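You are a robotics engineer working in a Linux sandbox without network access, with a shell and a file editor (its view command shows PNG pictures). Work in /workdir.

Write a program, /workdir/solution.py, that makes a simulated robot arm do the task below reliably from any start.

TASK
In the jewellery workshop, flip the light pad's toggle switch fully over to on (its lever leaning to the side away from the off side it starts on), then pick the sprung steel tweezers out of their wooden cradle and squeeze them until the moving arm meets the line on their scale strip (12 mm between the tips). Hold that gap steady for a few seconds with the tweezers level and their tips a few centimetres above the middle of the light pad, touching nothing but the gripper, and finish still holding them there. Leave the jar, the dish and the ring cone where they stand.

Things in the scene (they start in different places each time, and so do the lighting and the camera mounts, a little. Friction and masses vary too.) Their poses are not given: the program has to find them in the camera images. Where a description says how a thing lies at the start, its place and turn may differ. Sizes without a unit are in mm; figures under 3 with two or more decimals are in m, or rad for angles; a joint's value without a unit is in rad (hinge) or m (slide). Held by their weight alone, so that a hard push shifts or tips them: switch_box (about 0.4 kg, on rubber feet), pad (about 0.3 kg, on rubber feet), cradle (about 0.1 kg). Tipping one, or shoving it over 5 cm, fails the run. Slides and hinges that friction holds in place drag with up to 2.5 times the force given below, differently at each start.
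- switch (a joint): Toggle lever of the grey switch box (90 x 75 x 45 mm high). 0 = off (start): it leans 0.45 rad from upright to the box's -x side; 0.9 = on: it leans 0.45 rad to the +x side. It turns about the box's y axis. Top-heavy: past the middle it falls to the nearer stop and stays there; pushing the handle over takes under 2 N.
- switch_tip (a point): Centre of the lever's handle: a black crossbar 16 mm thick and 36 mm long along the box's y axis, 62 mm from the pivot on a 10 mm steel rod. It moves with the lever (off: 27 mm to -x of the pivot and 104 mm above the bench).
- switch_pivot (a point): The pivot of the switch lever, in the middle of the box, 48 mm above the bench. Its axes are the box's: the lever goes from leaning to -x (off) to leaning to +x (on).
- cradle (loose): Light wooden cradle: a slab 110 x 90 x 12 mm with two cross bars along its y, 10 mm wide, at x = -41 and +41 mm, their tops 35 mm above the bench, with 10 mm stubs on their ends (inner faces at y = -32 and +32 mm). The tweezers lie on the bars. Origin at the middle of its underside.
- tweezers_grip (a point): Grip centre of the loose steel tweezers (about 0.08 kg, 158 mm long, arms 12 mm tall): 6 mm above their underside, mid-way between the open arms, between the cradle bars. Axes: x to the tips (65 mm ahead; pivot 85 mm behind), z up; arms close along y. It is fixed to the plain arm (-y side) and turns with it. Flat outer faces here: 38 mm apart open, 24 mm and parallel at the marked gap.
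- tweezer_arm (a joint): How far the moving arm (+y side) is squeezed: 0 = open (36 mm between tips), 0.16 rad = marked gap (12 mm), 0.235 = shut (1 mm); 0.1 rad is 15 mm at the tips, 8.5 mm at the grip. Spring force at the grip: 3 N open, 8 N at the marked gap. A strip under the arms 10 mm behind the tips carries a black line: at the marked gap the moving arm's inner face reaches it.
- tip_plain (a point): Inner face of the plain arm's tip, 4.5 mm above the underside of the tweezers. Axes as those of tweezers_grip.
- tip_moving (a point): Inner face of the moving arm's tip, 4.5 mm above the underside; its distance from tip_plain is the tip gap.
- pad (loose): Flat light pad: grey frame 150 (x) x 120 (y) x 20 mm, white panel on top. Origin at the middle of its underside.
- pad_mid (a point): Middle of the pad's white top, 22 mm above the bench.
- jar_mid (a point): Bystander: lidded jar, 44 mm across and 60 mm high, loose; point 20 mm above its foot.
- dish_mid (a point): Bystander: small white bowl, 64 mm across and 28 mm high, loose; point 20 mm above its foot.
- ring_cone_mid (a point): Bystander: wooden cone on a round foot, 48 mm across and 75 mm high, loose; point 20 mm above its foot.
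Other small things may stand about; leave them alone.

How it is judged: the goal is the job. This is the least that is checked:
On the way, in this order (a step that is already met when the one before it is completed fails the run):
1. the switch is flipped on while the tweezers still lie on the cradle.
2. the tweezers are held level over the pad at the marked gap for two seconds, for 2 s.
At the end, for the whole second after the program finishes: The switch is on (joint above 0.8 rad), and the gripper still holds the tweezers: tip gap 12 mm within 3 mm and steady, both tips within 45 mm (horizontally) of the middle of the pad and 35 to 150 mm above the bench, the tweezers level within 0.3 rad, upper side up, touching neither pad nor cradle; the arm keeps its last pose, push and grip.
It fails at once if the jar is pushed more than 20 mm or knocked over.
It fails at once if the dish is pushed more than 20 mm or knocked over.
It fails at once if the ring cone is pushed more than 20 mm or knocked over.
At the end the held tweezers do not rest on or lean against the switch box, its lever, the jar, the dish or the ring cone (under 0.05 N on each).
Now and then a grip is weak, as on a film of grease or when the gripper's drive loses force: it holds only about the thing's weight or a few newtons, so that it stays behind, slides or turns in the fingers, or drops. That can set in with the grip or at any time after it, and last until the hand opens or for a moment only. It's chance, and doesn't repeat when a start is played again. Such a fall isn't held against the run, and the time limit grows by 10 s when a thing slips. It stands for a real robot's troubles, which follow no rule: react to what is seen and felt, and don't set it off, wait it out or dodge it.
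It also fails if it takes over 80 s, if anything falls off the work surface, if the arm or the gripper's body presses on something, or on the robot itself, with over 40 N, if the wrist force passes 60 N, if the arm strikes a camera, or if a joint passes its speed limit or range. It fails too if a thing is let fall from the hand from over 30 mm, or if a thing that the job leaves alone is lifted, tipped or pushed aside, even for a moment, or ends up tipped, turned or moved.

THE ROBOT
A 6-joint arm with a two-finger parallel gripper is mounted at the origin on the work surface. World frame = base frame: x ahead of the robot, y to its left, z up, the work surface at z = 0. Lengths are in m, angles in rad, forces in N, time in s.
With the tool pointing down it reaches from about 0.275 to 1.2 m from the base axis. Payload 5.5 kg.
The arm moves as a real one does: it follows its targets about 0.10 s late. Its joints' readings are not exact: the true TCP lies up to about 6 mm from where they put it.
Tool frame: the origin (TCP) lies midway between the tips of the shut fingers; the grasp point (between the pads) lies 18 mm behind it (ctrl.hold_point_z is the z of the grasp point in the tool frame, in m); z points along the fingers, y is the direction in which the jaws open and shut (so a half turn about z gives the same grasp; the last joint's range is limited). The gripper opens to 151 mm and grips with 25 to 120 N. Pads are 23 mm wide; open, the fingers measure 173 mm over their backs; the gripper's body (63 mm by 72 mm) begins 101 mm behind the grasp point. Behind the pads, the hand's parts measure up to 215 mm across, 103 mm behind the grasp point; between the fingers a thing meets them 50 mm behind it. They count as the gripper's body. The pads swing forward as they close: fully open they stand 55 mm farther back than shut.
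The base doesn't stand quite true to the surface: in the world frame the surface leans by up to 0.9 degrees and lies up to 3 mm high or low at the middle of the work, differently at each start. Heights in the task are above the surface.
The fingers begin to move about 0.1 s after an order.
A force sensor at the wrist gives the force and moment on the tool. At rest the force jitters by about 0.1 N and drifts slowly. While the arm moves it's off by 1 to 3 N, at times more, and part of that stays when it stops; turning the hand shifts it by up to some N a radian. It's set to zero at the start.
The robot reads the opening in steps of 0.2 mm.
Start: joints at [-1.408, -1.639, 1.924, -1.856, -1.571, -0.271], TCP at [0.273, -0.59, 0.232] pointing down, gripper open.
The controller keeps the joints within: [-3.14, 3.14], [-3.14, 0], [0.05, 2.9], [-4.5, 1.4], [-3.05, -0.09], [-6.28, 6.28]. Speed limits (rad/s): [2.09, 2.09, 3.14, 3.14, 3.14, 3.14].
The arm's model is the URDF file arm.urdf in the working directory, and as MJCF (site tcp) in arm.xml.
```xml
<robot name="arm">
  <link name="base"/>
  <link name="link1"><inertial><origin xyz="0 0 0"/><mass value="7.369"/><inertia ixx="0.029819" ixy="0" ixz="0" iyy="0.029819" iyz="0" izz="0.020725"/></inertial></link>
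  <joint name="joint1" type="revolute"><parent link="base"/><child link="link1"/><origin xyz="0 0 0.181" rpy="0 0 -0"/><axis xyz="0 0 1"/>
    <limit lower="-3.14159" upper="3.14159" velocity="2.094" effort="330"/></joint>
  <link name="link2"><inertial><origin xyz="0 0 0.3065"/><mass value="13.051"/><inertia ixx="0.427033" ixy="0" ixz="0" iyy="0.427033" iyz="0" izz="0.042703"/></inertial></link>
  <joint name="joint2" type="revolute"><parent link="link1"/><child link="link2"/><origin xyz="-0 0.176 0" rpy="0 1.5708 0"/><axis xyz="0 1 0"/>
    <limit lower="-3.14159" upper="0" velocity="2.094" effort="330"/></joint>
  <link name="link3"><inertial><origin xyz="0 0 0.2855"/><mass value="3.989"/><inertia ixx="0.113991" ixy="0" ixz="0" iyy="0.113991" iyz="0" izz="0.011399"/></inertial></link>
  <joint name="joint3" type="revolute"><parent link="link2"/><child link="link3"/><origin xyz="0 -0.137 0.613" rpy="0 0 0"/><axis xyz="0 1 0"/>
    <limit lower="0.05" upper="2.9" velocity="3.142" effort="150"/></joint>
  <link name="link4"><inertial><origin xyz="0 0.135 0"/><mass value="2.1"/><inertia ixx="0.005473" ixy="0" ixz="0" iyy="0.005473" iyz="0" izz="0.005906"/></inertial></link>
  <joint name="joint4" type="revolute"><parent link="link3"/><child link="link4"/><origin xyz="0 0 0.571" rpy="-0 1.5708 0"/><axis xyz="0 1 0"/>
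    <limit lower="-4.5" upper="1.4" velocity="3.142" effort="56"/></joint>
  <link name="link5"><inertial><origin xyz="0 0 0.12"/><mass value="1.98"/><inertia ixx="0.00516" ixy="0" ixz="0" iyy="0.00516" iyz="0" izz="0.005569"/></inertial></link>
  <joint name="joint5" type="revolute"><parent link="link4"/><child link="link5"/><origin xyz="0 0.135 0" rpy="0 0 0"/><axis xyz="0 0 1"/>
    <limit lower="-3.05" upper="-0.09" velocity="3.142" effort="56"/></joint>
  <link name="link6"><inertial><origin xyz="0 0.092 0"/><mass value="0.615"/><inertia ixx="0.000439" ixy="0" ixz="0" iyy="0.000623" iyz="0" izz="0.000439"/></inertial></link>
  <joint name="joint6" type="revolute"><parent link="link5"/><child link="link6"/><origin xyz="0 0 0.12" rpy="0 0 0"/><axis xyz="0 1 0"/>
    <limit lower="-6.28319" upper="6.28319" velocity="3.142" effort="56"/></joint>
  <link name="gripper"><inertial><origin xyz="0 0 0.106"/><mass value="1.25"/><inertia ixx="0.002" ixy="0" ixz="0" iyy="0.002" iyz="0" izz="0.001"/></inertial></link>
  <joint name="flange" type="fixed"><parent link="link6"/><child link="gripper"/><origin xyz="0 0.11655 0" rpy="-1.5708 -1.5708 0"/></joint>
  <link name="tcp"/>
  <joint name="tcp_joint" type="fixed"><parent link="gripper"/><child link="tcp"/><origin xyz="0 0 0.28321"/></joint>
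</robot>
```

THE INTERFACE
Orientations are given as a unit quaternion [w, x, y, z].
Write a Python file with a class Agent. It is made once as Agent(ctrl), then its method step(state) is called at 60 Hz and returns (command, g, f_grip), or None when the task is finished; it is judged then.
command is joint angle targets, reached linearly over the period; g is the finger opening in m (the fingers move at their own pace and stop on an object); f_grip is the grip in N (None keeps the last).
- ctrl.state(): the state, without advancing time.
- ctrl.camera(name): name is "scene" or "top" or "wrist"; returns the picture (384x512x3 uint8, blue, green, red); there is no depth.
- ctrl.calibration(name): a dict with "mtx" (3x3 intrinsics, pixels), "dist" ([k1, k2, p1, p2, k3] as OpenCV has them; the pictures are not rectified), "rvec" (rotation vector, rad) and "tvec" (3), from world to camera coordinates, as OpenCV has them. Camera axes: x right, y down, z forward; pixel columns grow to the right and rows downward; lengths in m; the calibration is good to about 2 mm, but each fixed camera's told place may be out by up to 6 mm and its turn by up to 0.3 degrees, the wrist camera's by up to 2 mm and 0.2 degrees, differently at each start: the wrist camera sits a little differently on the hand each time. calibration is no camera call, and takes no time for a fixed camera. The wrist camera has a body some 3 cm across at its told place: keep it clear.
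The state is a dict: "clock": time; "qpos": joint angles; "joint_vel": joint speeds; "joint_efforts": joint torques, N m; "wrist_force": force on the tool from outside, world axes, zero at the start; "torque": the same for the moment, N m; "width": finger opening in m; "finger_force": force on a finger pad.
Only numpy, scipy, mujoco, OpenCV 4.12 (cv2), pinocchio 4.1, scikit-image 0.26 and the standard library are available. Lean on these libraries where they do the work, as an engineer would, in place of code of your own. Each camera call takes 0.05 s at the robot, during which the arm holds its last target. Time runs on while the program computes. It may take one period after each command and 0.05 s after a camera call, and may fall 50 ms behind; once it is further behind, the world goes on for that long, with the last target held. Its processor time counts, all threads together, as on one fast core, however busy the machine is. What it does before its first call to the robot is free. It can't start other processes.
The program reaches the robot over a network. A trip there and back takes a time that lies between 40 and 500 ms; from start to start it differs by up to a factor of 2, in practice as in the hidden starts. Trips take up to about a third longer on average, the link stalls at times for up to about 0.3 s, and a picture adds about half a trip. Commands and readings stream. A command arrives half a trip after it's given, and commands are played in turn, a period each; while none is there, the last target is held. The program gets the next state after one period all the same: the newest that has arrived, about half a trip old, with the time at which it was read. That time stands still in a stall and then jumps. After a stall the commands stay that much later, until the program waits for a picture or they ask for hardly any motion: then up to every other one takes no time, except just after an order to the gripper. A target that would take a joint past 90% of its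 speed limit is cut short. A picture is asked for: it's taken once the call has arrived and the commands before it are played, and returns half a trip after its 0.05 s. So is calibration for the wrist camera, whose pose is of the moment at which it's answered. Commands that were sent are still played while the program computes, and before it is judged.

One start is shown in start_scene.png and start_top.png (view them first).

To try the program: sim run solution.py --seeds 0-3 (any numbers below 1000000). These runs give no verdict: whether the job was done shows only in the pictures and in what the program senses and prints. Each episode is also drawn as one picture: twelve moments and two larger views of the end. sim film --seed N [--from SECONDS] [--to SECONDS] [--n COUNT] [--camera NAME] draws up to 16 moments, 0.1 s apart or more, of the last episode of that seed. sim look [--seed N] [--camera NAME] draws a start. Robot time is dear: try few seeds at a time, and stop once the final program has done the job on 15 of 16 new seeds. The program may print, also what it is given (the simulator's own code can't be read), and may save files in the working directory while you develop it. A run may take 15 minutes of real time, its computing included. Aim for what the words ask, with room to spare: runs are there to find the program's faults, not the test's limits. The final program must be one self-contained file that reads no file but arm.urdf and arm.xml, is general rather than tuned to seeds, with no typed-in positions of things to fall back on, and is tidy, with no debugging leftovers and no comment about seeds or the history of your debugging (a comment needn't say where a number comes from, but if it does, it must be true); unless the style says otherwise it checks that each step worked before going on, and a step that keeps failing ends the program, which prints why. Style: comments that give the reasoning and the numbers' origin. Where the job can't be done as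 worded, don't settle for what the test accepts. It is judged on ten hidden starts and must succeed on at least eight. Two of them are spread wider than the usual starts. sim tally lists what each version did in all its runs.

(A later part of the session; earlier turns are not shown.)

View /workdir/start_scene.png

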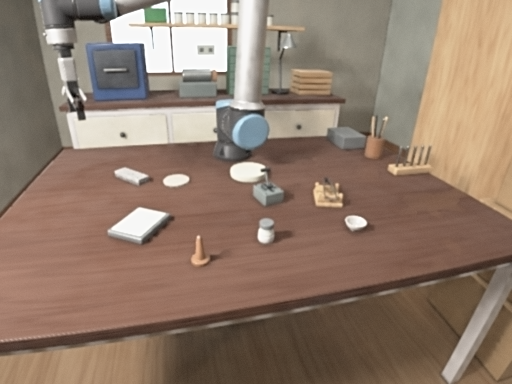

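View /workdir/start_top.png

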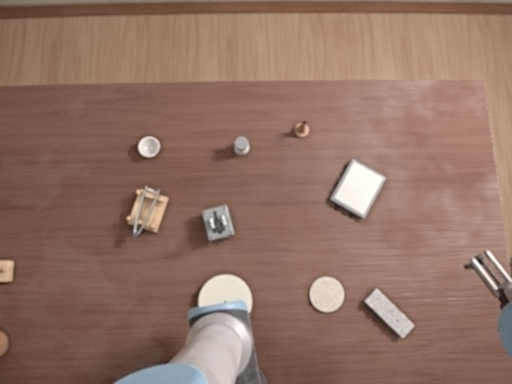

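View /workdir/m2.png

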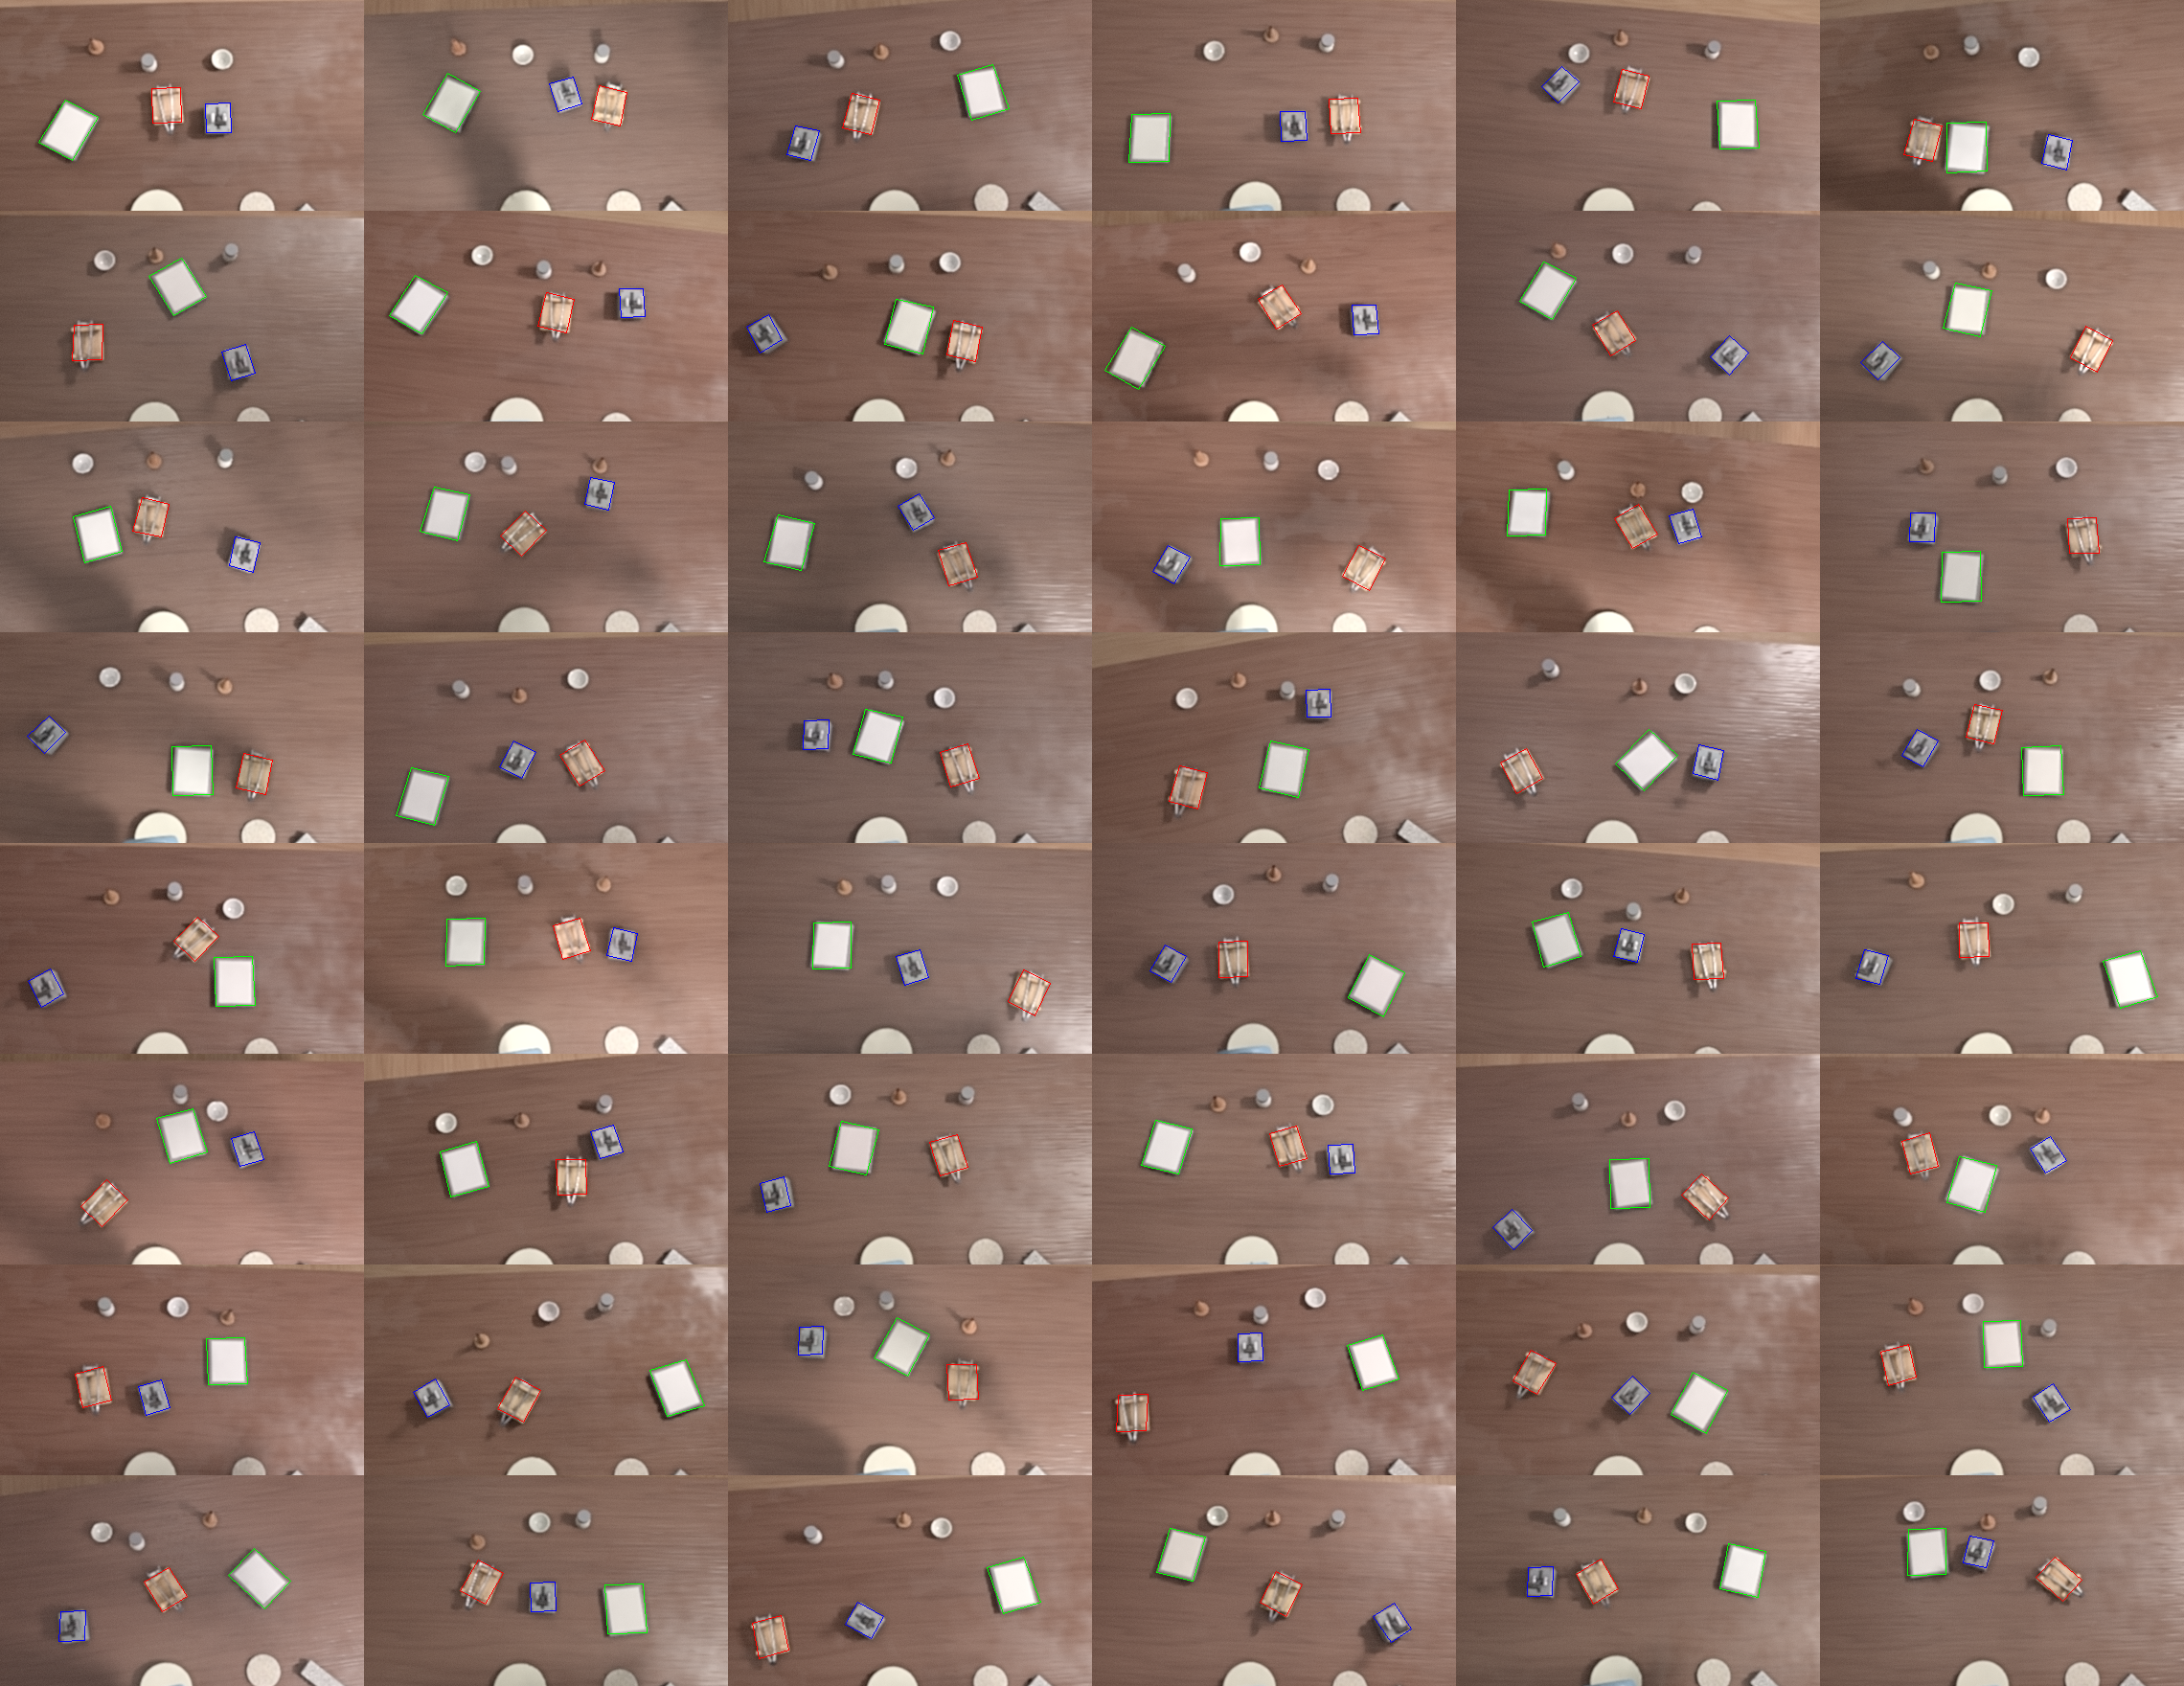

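```bash
cd /workdir; cat >> solution.py <<'E'


def find_clutter(view, pad):
    """Places around the pad that do not look like bare bench."""
    lab, grid = view.plan(at_height(pad, 30 * MM), 0.25, 0.25, 5 * MM)
    unlike = np.linalg.norm((lab - np.median(lab, axis=(0, 1))) * (0.5, 1.5, 1.5), axis=-1) > 14
    solid = cv2.morphologyEx(unlike.astype(np.uint8), cv2.MORPH_OPEN, np.ones((3, 3))) > 0
    off_pad = np.any(np.abs(grid[..., :2]) > np.array(PAD_SIZE) / 2 + 20 * MM, axis=-1)
    return apply(pad, grid[solid & off_pad])


def box_corners(xs, ys, zs):
    return np.array([(x, y, z) for x in xs for y in ys for z in zs]) * MM


# What the wrist camera sees of the open hand, in the tool frame: two pads and the linkage.
OPEN_HAND = [box_corners((-13, 13), (73, 88), (-53, -100)),
             box_corners((-13, 13), (-73, -88), (-53, -100)),
             box_corners((-40, 19), (-110, 110), (-103, -150))]


# ------------------------------------------------------------------ the job

class Agent:
    """The job is written as generators: each `yield` sends the current targets for one period."""

    def __init__(self, ctrl):
        self.ctrl, self.arm = ctrl, Arm()
        self.state = ctrl.state()
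        self.q, self.opening = np.array(self.state["qpos"]), OPEN
        self.wrist = ctrl.calibration("wrist")
        self.mount = np.linalg.inv(self.hand()) @ camera_pose(self.wrist)
        self.pad = self.box = self.clutter = None
        self.held = None            # the tweezers' pose in the tool frame, while they are gripped
        self.mark = None            # where their black line was when gripped, in the tool frame
        self.spring = 0.0           # the force they then put on the pads
        self.trouble = None         # what has gone wrong with the present grip, if anything
        self.last_felt = None       # where they were when last between the fingers
        self.job = self.run()

    def step(self, state):
        self.state = state
        self.watch_grip()
        try:
            next(self.job)
        except StopIteration:
            return None
        except Failure as why:
            print(f"Giving up at {state['clock']:.1f} s: {why}")
            return None
        return self.q, self.opening, GRIP_FORCE

    def run(self):
        top = self.ctrl.calibration("top")
        overview = View(self.ctrl.camera("top"), top, camera_pose(top))
        pad = self.find_from_top(overview, "light pad", PAD_SKETCH, PAD_TOP)
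        box = self.find_from_top(overview, "switch box", BOX_SKETCH, BOX_TOP)
        cradle = self.find_from_top(overview, "cradle", CRADLE_SKETCH, 25 * MM)
        self.clutter = find_clutter(overview, pad)

        self.pad = yield from self.measure("light pad", pad, PAD_SKETCH, PANEL_SIZE)
        yield from self.flip_switch(box)

        near, radius = at_height(cradle, CRADLED_Z)[:3, 3], 50 * MM
        for _ in range(GRIP_TRIES):
            tweezers = yield from self.locate_tweezers(near, radius)
            on_cradle = (np.linalg.norm(tweezers[:2, 3] - cradle[:2, 3]) < 25 * MM
                         and tweezers[2, 3] > CRADLED_Z - 14 * MM and tilt_of(tweezers) < 0.15)
            if (yield from self.pick_and_hold(tweezers, on_cradle)):
                return
            print(f"Gripping again at {self.state['clock']:.1f} s: {self.trouble}")
            # A drop can carry them some way, and they may lie on the bench, pad or cradle.
            near, radius = np.r_[self.last_felt[:2], PAD_TOP], 0.11
        raise Failure(f"no sound grip in {GRIP_TRIES} tries")

    # ---- motion

    def hand(self):
        """The tool pose that is being commanded."""
        return self.arm.forward(self.q)

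    def wait_until(self, done, timeout):
        for _ in range(round(timeout * RATE)):
            if done():
                return True
            yield
        return False

    def pause(self, seconds):
        yield from self.wait_until(lambda: False, seconds)

    def move(self, target, speed=0.6, acceleration=1.5):
        """Straight minimum-jerk move, whose peaks are 1.875 d/t and 5.77 d/t^2."""
        path, distance = self.arm.line(self.q, target)
        sweep = np.abs(path(np.linspace(0, 1, 25), 1)).max(axis=0)
        seconds = max(1.875 * distance / speed, np.sqrt(5.77 * distance / acceleration),
                      1.875 * np.max(sweep / (0.6 * JOINT_SPEED)), np.sqrt(sweep.max()), 0.15)
        for t in np.linspace(0, 1, round(seconds * RATE) + 1)[1:]:
            self.q = path(t ** 3 * (10 - 15 * t + 6 * t ** 2))
            yield

    def rise_to(self, z, **limits):
        if self.hand()[2, 3] < z - MM:
            yield from self.move(at_height(self.hand(), z), **limits)

    def settle(self):
        """Wait for the readings, which lag by the link and the servo, to reach the target."""
        if not (yield from self.wait_until(
                lambda: np.abs(self.state["qpos"] - self.q).max() < 3e-4, 3.0)):
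            raise Failure("the arm does not reach its target")

    def set_opening(self, width):
        self.opening = width
        if not (yield from self.wait_until(lambda: abs(self.state["width"] - width) < 2 * MM, 4.0)):
            raise Failure(f"the fingers do not reach {width / MM:.0f} mm")

    def feel_forward(self, distance):
        """Advance along the fingers; on a touch, return to where it was felt and say so.

        The target leads the latest reading by 2 mm at most, which bounds the force however late
        the readings come. 6 N stands clear of the sensor's 3 N error in motion.
        """
        yield from self.settle()
        start, rest = self.hand(), np.array(self.state["wrist_force"])
        path, _ = self.arm.line(self.q, start @ pose((0, 0, distance)))
        sent = 0.0
        for _ in range(10 * RATE):
            reached = (self.arm.forward(self.state["qpos"])[:3, 3] - start[:3, 3]) @ start[:3, 2]
            if (rest - self.state["wrist_force"]) @ start[:3, 2] > 6.0:
                yield from self.move(start @ pose((0, 0, reached)))
                return True
            if reached > distance - 0.2 * MM:
                return False
            sent = max(sent, min(sent + 12 * MM / RATE, reached + 2 * MM, distance))
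            self.q = path(sent / distance)
            yield
        raise Failure("the arm does not advance")

    # ---- looking

    def picture(self):
        yield from self.settle()
        hand = self.hand()
        view = View(self.ctrl.camera("wrist"), self.wrist, hand @ self.mount)
        if self.state["width"] > OPEN - 5 * MM:
            for corners in OPEN_HAND:
                view.hide(apply(hand, corners))
        return view

    def look(self, point, yaw, z, ahead, aside=0.0):
        """Picture with the TCP at height z and `ahead` short of the point, the camera `aside` of it."""
        offset = pose((-ahead, aside - self.mount[1, 3], 0))
        yield from self.move(hand_down((point[0], point[1], z), yaw) @ offset)
        yield from self.set_opening(self.opening)
        return (yield from self.picture())

    @staticmethod
    def find_from_top(view, name, sketch, z):
        # The search covers the bench within the arm's easy reach, beyond the clutter at its base.
        score, found = match_sketch(view, sketch, pose((0.61, 0, z)), 0.27, 0.55, 4 * MM, 12)
        if score < 0.4:
            raise Failure(f"the {name} is not in the top camera's picture")
        reach = sketch[0][2:4]
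        view.hide(apply(found, box_corners(*[(-r / 2, r / 2) for r in reach], (0,))))
        return found

    def measure(self, name, rough, sketch, size):
        """Pose of the pad's or the box's top, tried again from a little aside if need be."""
        x, y, _ = point = rough[:3, 3]
        for aside in (0, 30 * MM, -30 * MM):
            view = yield from self.look(point, np.arctan2(y, x), 0.17, 50 * MM, aside)
            found = find_rectangle(view, rough, sketch, size)
            if found is not None:
                return found
        raise Failure(f"the wrist camera cannot make out the {name}")

    # ---- the switch

    def read_switch(self, rough):
        """The box's pose, with x towards that of `rough`, and the lever's lean along that x.

        The camera looks nearly straight down on the box, so that its sides are out of sight.
        """
        for aside in (0, 20 * MM, -20 * MM):
            view = yield from self.look(rough[:3, 3], yaw_of(rough), SAFE_Z, 75 * MM, aside)
            box = find_rectangle(view, rough, BOX_SKETCH, BOX_SIZE)
            if box is None:
                continue
            if box[:3, 0] @ rough[:3, 0] < 0:
                box = box @ pose(yaw=np.pi)
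            lean = find_lean(view, box)
            if lean is not None:
                return box, lean
        raise Failure("the wrist camera cannot make out the switch")

    def flip_switch(self, rough):
        self.opening = 0.0
        if rough[:2, 0] @ rough[:2, 3] < 0:     # of the two ways round, face away from the base
            rough = rough @ pose(yaw=np.pi)
        box, lean = yield from self.read_switch(rough)
        if lean > 0:                            # it starts off, and that defines the box's -x
            box = box @ pose(yaw=np.pi)

        for attempt in range(TRIES):
            def pushing_at(lean, gap=0.0):
                """Shut fingers with their edge on the handle, their tips 7 mm below its lowest centre."""
                x = handle_centre(lean)[0] - HANDLE_RADIUS - PAD_HALF_WIDTH - gap
                return box @ hand_down((x, 0, handle_centre(LEVER_STOP)[2] - 7 * MM))

            start = pushing_at(-LEVER_STOP, gap=12 * MM)
            yield from self.move(at_height(start, SAFE_Z))
            yield from self.move(start, speed=0.15)
            # The lever falls the rest of the way. Stopping 10 mm short of its stop spares the
            # box, which about 2 N at the handle would tip.
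            yield from self.move(pushing_at(0.27 + 0.07 * attempt), speed=0.08)
            yield from self.move(at_height(start, SAFE_Z), speed=0.2)
            box, lean = yield from self.read_switch(box)
            if lean > LEVER_STOP - 0.08:
                self.box = box
                return
        raise Failure(f"the switch does not stay on (its lever leans {lean:.2f} rad)")

    # ---- the tweezers

    def locate_tweezers(self, near, radius):
        """Spot them from above, then fit their pose to two closer views, 90 mm apart."""
        yield from self.rise_to(SAFE_Z)
        self.opening = OPEN
        for shift in ((0, 0), (0, 0), (0, 1), (0, -1), (1, 0), (-1, 0)):
            centre = near + np.r_[shift, 0] * radius
            view = yield from self.look(centre, np.arctan2(centre[1], centre[0]),
                                        SAFE_Z + radius / 2, 25 * MM)
            score, rough = spot_tweezers(view, centre, radius)
            if score < 0.2:
                continue
            # Open, the fingertips stand 55 mm above the TCP, and so still clear the lever.
            z, views = max(rough[2, 3] + 75 * MM, 85 * MM), []
            for aside in (-45 * MM, 45 * MM):
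                views.append((yield from self.look(rough[:3, 3], yaw_of(rough), z, 35 * MM, aside)))
            tweezers, share = fit_tweezers(views, rough)
            if share > 0.55:
                return tweezers
        raise Failure("the tweezers cannot be found")

    def grip(self, tweezers, on_cradle):
        """Straddle the tweezers and squeeze them to the marked gap where they lie."""
        if on_cradle or tilt_of(tweezers) < 0.07:       # so small a tilt is the fit's noise
            tweezers = pose(tweezers[:3, 3], yaw_of(tweezers))
        if tilt_of(tweezers) > 0.7:
            raise Failure("the tweezers lie too steeply to be gripped")

        def hand_at(height):
            return tweezers @ hand_down((GRIP_X, 0, height - pad_setback(APPROACH_WIDTH)))

        # Fingertips 13 mm below the arms' middle put those on the middle of the pads, and leave
        # 16 mm to the cradle's slab. Anywhere else the fingers feel for what lies beneath.
        depth = 13 * MM
        yield from self.rise_to(SAFE_Z)
        self.opening = APPROACH_WIDTH
        yield from self.move(hand_at(SAFE_Z - tweezers[2, 3]))
        yield from self.set_opening(APPROACH_WIDTH)
        if on_cradle:
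            yield from self.move(hand_at(-depth), speed=0.12)
        else:
            yield from self.move(hand_at(8 * MM), speed=0.12)
            if (yield from self.feel_forward(8 * MM + depth)):
                swing = pad_setback(APPROACH_WIDTH) - pad_setback(OPEN_WIDTH)
                yield from self.move(self.hand() @ pose((0, 0, -swing - 1.5 * MM)))
        yield from self.settle()
        held = np.linalg.inv(self.hand()) @ tweezers

        # The pads swing forward as they close. The hand backs off by as much, or they would press
        # the tweezers down. The fingers stop about 0.2 mm wide of their order under this load.
        yield from self.set_opening(OPEN_WIDTH + 2 * MM)
        start = self.hand()
        for width in np.linspace(self.opening, MARKED_WIDTH - 0.2 * MM, round(0.9 * RATE)):
            swing = max(0.0, pad_setback(OPEN_WIDTH) - pad_setback(width))
            self.opening, self.q = width, self.arm.inverse(start @ pose((0, 0, -swing)), self.q)
            yield
        held[2, 3] += swing
        yield from self.wait_until(lambda: self.state["width"] < MARKED_WIDTH + 0.3 * MM, 1.5)
        yield from self.pause(0.1)
        self.held, self.mark, self.trouble = held, None, None
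        self.spring, self.last_felt = self.state["finger_force"], tweezers[:3, 3]

    def feels_tweezers(self):
        return self.state["finger_force"] > 0.3 or self.state["width"] > MARKED_WIDTH + 2 * MM

    def watch_grip(self):
        """A weak drive lets the spring force the fingers open; a slide or drop unloads the pads."""
        if self.held is None:
            return
        if self.feels_tweezers():
            self.last_felt = (self.arm.forward(self.state["qpos"]) @ self.held)[:3, 3]
        if self.trouble is None:
            if abs(self.state["width"] - MARKED_WIDTH) > 0.8 * MM:
                self.trouble = "the fingers gave way"
            elif self.state["finger_force"] < max(2.0, 0.5 * self.spring):
                self.trouble = "the tweezers left the fingers"

    def grip_is_sound(self):
        """Check by eye as well: sliding or turning between the pads cannot be felt.

        Seen from the wrist camera, a turn of 0.15 rad moves the black line by about 1.5 mm
        sideways, and a slide moves it lengthways by as much as the slide.
        """
        if self.trouble is None:
            view = yield from self.picture()
            hand = self.hand()
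            mark, gap = find_mark(view, hand @ self.held), find_gap(view, hand @ self.held)
            if mark is None:
                self.trouble = "the scale's line is out of sight"
                return False
            mark = apply(np.linalg.inv(hand), mark)
            if self.mark is None:
                self.mark = mark
            if np.any(np.abs(mark - self.mark)[:2] > (4 * MM, 1.5 * MM)):
                self.trouble = "the tweezers moved in the fingers"
            elif abs(gap - MARKED_GAP) > 2.5 * MM:
                self.trouble = f"the tips are {gap / MM:.1f} mm apart"
            yield       # takes in the readings that came during the picture
        return self.trouble is None

    def let_go(self, low):
        """Lower the hand to `low`, or until it touches, then open it and withdraw."""
        if self.feels_tweezers():
            gap = min(16 * MM, np.linalg.norm(self.hand()[:3, 3] - low[:3, 3]))
            if gap > MM:
                yield from self.move(low @ pose((0, 0, -gap)), speed=0.15)
                yield from self.feel_forward(gap)
        self.held = None
        yield from self.set_opening(APPROACH_WIDTH)
        yield from self.move(self.hand() @ pose((0, 0, -40 * MM)), speed=0.15)

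    def lay_on_pad(self, yaw):
        """Put badly held tweezers down on the pad, with their centre of mass on its middle."""
        middle = pose(self.pad[:3, 3], yaw)
        lowest = max(0.0, self.held[2, 3] + ARM_HALF_HEIGHT)    # fingertips, or their underside
        if self.feels_tweezers():
            # A drooping tail needs room. Coming down forwards then drags it back to level.
            yield from self.rise_to(self.pad[2, 3] + 70 * MM)
            yield from self.move(middle @ hand_down((-15 * MM, 0, 70 * MM)), speed=0.3)
        yield from self.let_go(middle @ hand_down((10 * MM, 0, lowest + 3 * MM)))

    def holding_yaw(self):
        """The heading nearest the present one that keeps the hand and the tweezers' tail clear."""
        middle = self.pad[:3, 3]
        outwards = np.arctan2(middle[1], middle[0])

        def cost(yaw):
            back = -np.array([np.cos(yaw), np.sin(yaw), 0])
            ends = middle + 60 * MM * back, middle + 160 * MM * back
            room = np.min(distance_to_segment(self.clutter, *ends), initial=1.0)
            room = min(room, distance_to_segment(self.box[:3, 3], *ends) - 55 * MM)
            turn = abs(np.angle(np.exp(1j * (yaw - yaw_of(self.hand())))))
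            return turn + 8 * max(0.0, 1 - room / (55 * MM))

        return min(outwards + np.linspace(-2.4, 2.4, 49), key=cost)

    def pick_and_hold(self, tweezers, on_cradle):
        """One try at the rest of the job. If the grip fails, it ends with the hand empty."""
        yield from self.grip(tweezers, on_cradle)
        gripped = self.hand()
        if (yield from self.grip_is_sound()):
            # A short lift first, so that a weak grip shows while they can still go straight back.
            yield from self.move(gripped @ pose((0, 0, -20 * MM)), speed=0.08)
        if not (yield from self.grip_is_sound()):
            yield from self.let_go(gripped)
            return False

        yaw = self.holding_yaw()
        tips = pose(self.pad[:3, 3] + (0, 0, HOVER), yaw)
        hold = tips @ pose((-TIP_X, 0, 0)) @ np.linalg.inv(self.held)
        # 100 mm clears the tallest bystander (75 mm); only the lever calls for more.
        passes_switch = distance_to_segment(self.box[:3, 3], gripped[:3, 3], hold[:3, 3]) < 0.18
        z = SAFE_Z if passes_switch else 0.10
        yield from self.rise_to(z, speed=0.25)
        yield from self.move(at_height(hold, z), speed=0.4, acceleration=1.0)
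        if (yield from self.grip_is_sound()):
            yield from self.move(hold, speed=0.15)
            yield from self.settle()
            until = self.state["clock"] + HOLD_TIME
            while (yield from self.grip_is_sound()):
                if self.state["clock"] > until:
                    return True
                yield from self.wait_until(lambda: self.trouble is not None, 0.5)
        yield from self.lay_on_pad(yaw)
        return False
E
sed -i 's/import gaussian_filter1d, map_coordinates/import gaussian_filter1d/' solution.py
cat > dev/wrap.py <<'E'

# ======== development wrapper
import pickle, time
np.set_printoptions(precision=4,suppress=True,linewidth=200)
def sh(T): return None if T is None else np.r_[T[:3,3],Rotation.from_matrix(T[:3,:3]).as_euler('ZYX')]
REC=[];LOG=[]
_VI=View.__init__
def _vi(s,im,cal,cam):
    _VI(s,im,cal,cam); s.idx=len(REC); REC.append((im,cal,cam))
View.__init__=_vi
CALLS=[]
def tr(name,fmt):
    f=globals()[name]
    def g(*a):
        r=f(*a); vs=a[0] if isinstance(a[0],list) else [a[0]]
        CALLS.append((name,[v.idx for v in vs],a[1:],r))
        if fmt: print('%.1f'%LOG[-1][0]['clock'],name,fmt(r,a))
        return r
    globals()[name]=g
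tr('find_rectangle',lambda r,a:sh(r)); tr('find_lean',lambda r,a:r and round(r,2))
tr('spot_tweezers',lambda r,a:(round(float(r[0]),2),sh(r[1]))); tr('fit_tweezers',lambda r,a:(sh(r[0]),round(float(r[1]),2)))
tr('find_mark',None); tr('find_gap',None)
class Dev(Agent):
    def step(s,st):
        LOG.append((dict(st),s.q.copy(),s.opening))
        r=super().step(st)
        if r is None:
            M=[(None if c[3] is None else apply(np.linalg.inv(c[2][0]),c[3])[:2]*1e3) for c in CALLS if c[0]=='find_mark']
            print('marks',' '.join('None' if m is None else '%.1f,%.1f'%tuple(m) for m in M)); print('gaps',' '.join('%.1f'%(c[3]*1e3) for c in CALLS if c[0]=='find_gap'))
            print('end',sh(s.hand()),'w %.4f f %.1f'%(st['width'],st['finger_force']))
            n='dev/r_%d.pkl'%(abs(REC[0][2][0,3]*1e6)); pickle.dump((REC,CALLS,LOG),open(n,'wb')); print(n)
        return r
Real=Agent
Agent=Dev
E
cat solution.py dev/wrap.py > devrun.py; sim run devrun.py --seeds 1-3
```

```text
seed 1: ran (30.9 s, 0.84 s of it while the program computed)
  peaks (forces smoothed over 0.04 s; joint_speed as a share of its limit): {'wrist_N': 2.79, 'joint_speed': 0.58}
  printed:
    4.0 find_rectangle [ 0.6116  0.2544  0.0117  2.6864 -0.0001 -0.    ]
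    5.9 find_rectangle [ 0.6266 -0.1102  0.0404  0.3009  0.      0.    ]
    5.9 find_lean -0.43
    9.8 find_rectangle [ 0.6273 -0.1098  0.0417  0.3019  0.      0.    ]
    9.8 find_lean 0.48
    11.4 spot_tweezers (0.3, array([ 0.6002, -0.2535,  0.041 , -0.2793,  0.    ,  0.    ]))
    13.8 fit_tweezers (array([ 0.5893, -0.2502,  0.0393, -0.2461,  0.0136, -0.0009]), 0.95)
    marks 57.3,8.4 57.6,8.4 57.6,8.5 57.6,8.5 57.6,8.5 57.6,8.5 57.6,8.5 57.6,8.5 57.6,8.5
    gaps 12.8 12.8 12.8 13.8 13.9 13.9 13.9 13.9 13.8
    end [ 0.5382  0.2697  0.0404 -0.2058 -0.      3.1416] w 0.0240 f 8.8
    dev/r_321370.pkl
seed 2: ran (32.64 s, 0.89 s of it while the program computed)
  peaks (forces smoothed over 0.04 s; joint_speed as a share of its limit): {'wrist_N': 3.98, 'joint_speed': 0.54}
  printed:
    2.4 find_rectangle [ 0.6114 -0.2896  0.0091  0.0756  0.0001 -0.    ]
    4.9 find_rectangle [0.4974 0.2845 0.0467 2.8325 0.     0.    ]
    4.9 find_lean -0.47
    8.6 find_rectangle [ 0.4973  0.2845  0.0462 -0.306  -0.      0.    ]
    8.6 find_lean 0.36
    12.5 find_rectangle [ 0.4974  0.2845  0.0464 -0.3083 -0.      0.    ]
    12.5 find_lean 0.44
    14.2 spot_tweezers (0.47, array([ 0.5774,  0.0993,  0.041 , -0.2793,  0.    ,  0.    ]))
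    16.8 fit_tweezers (array([ 0.5723,  0.101 ,  0.0398, -0.2547,  0.0041, -0.0126]), 0.98)
    marks 57.8,6.3 57.5,6.4 57.4,6.5 57.5,6.5 57.5,6.5 57.5,6.5 57.5,6.5 57.5,6.5 57.5,6.5
    gaps 13.2 13.2 12.8 12.9 12.8 12.8 12.8 12.8 12.8
    end [ 0.5386 -0.2716  0.0378 -0.2423  0.      3.1416] w 0.0240 f 8.7
    dev/r_314303.pkl
seed 3: ran (32.44 s, 0.82 s of it while the program computed)
  peaks (forces smoothed over 0.04 s; joint_speed as a share of its limit): {'wrist_N': 3.79, 'joint_speed': 0.59}
  printed:
    5.1 find_rectangle [0.4548 0.366  0.0105 0.0114 0.     0.    ]
    7.2 find_rectangle [ 0.5051 -0.086   0.041   0.079  -0.      0.    ]
    7.2 find_lean -0.47
    11.1 find_rectangle [ 0.5052 -0.0859  0.0411  0.0777 -0.     -0.    ]
    11.1 find_lean 0.44
    12.6 spot_tweezers (0.51, array([ 0.547, -0.247,  0.041,  0.   ,  0.   ,  0.   ]))
    15.2 fit_tweezers (array([ 0.5418, -0.246 ,  0.0366,  0.0132, -0.0079, -0.0126]), 0.94)
    marks 57.0,7.1 56.5,7.2 56.7,7.0 56.6,7.0 56.6,7.0 56.7,7.0 56.6,7.0 56.6,7.0 56.6,7.0
    gaps 12.9 13.0 12.8 12.8 12.8 12.8 12.8 12.8 12.8
    end [ 0.3798  0.3677  0.0392 -0.0224  0.     -3.1416] w 0.0240 f 8.4
    dev/r_312283.pkl
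seed 1 drawn, picture: /workdir/pics/film_6_1.png
seed 2 drawn, picture: /workdir/pics/film_6_2.png
seed 3 drawn, picture: /workdir/pics/film_6_3.png
3 run
```

View /workdir/pics/film_6_1.png

```bash
cd /workdir; cat > dev/show.py <<'E'
import sys,pickle,cv2,numpy as np
im=[]
for a in sys.argv[1:]:
    f,ii=a.split(':');R=pickle.load(open(f'dev/r_{f}.pkl','rb'))[0]
    im+=[R[int(i)][0] for i in ii.split(',')]
while len(im)%3: im.append(im[0]*0)
cv2.imwrite('m.png',cv2.resize(np.vstack([np.hstack(im[i:i+3]) for i in range(0,len(im),3)]),None,fx=1.25,fy=1.25,interpolation=cv2.INTER_CUBIC))
E
python dev/show.py 321370:1,2,3,4,5,6,7,-1 314303:1,2,3,4
```

View /workdir/m.png

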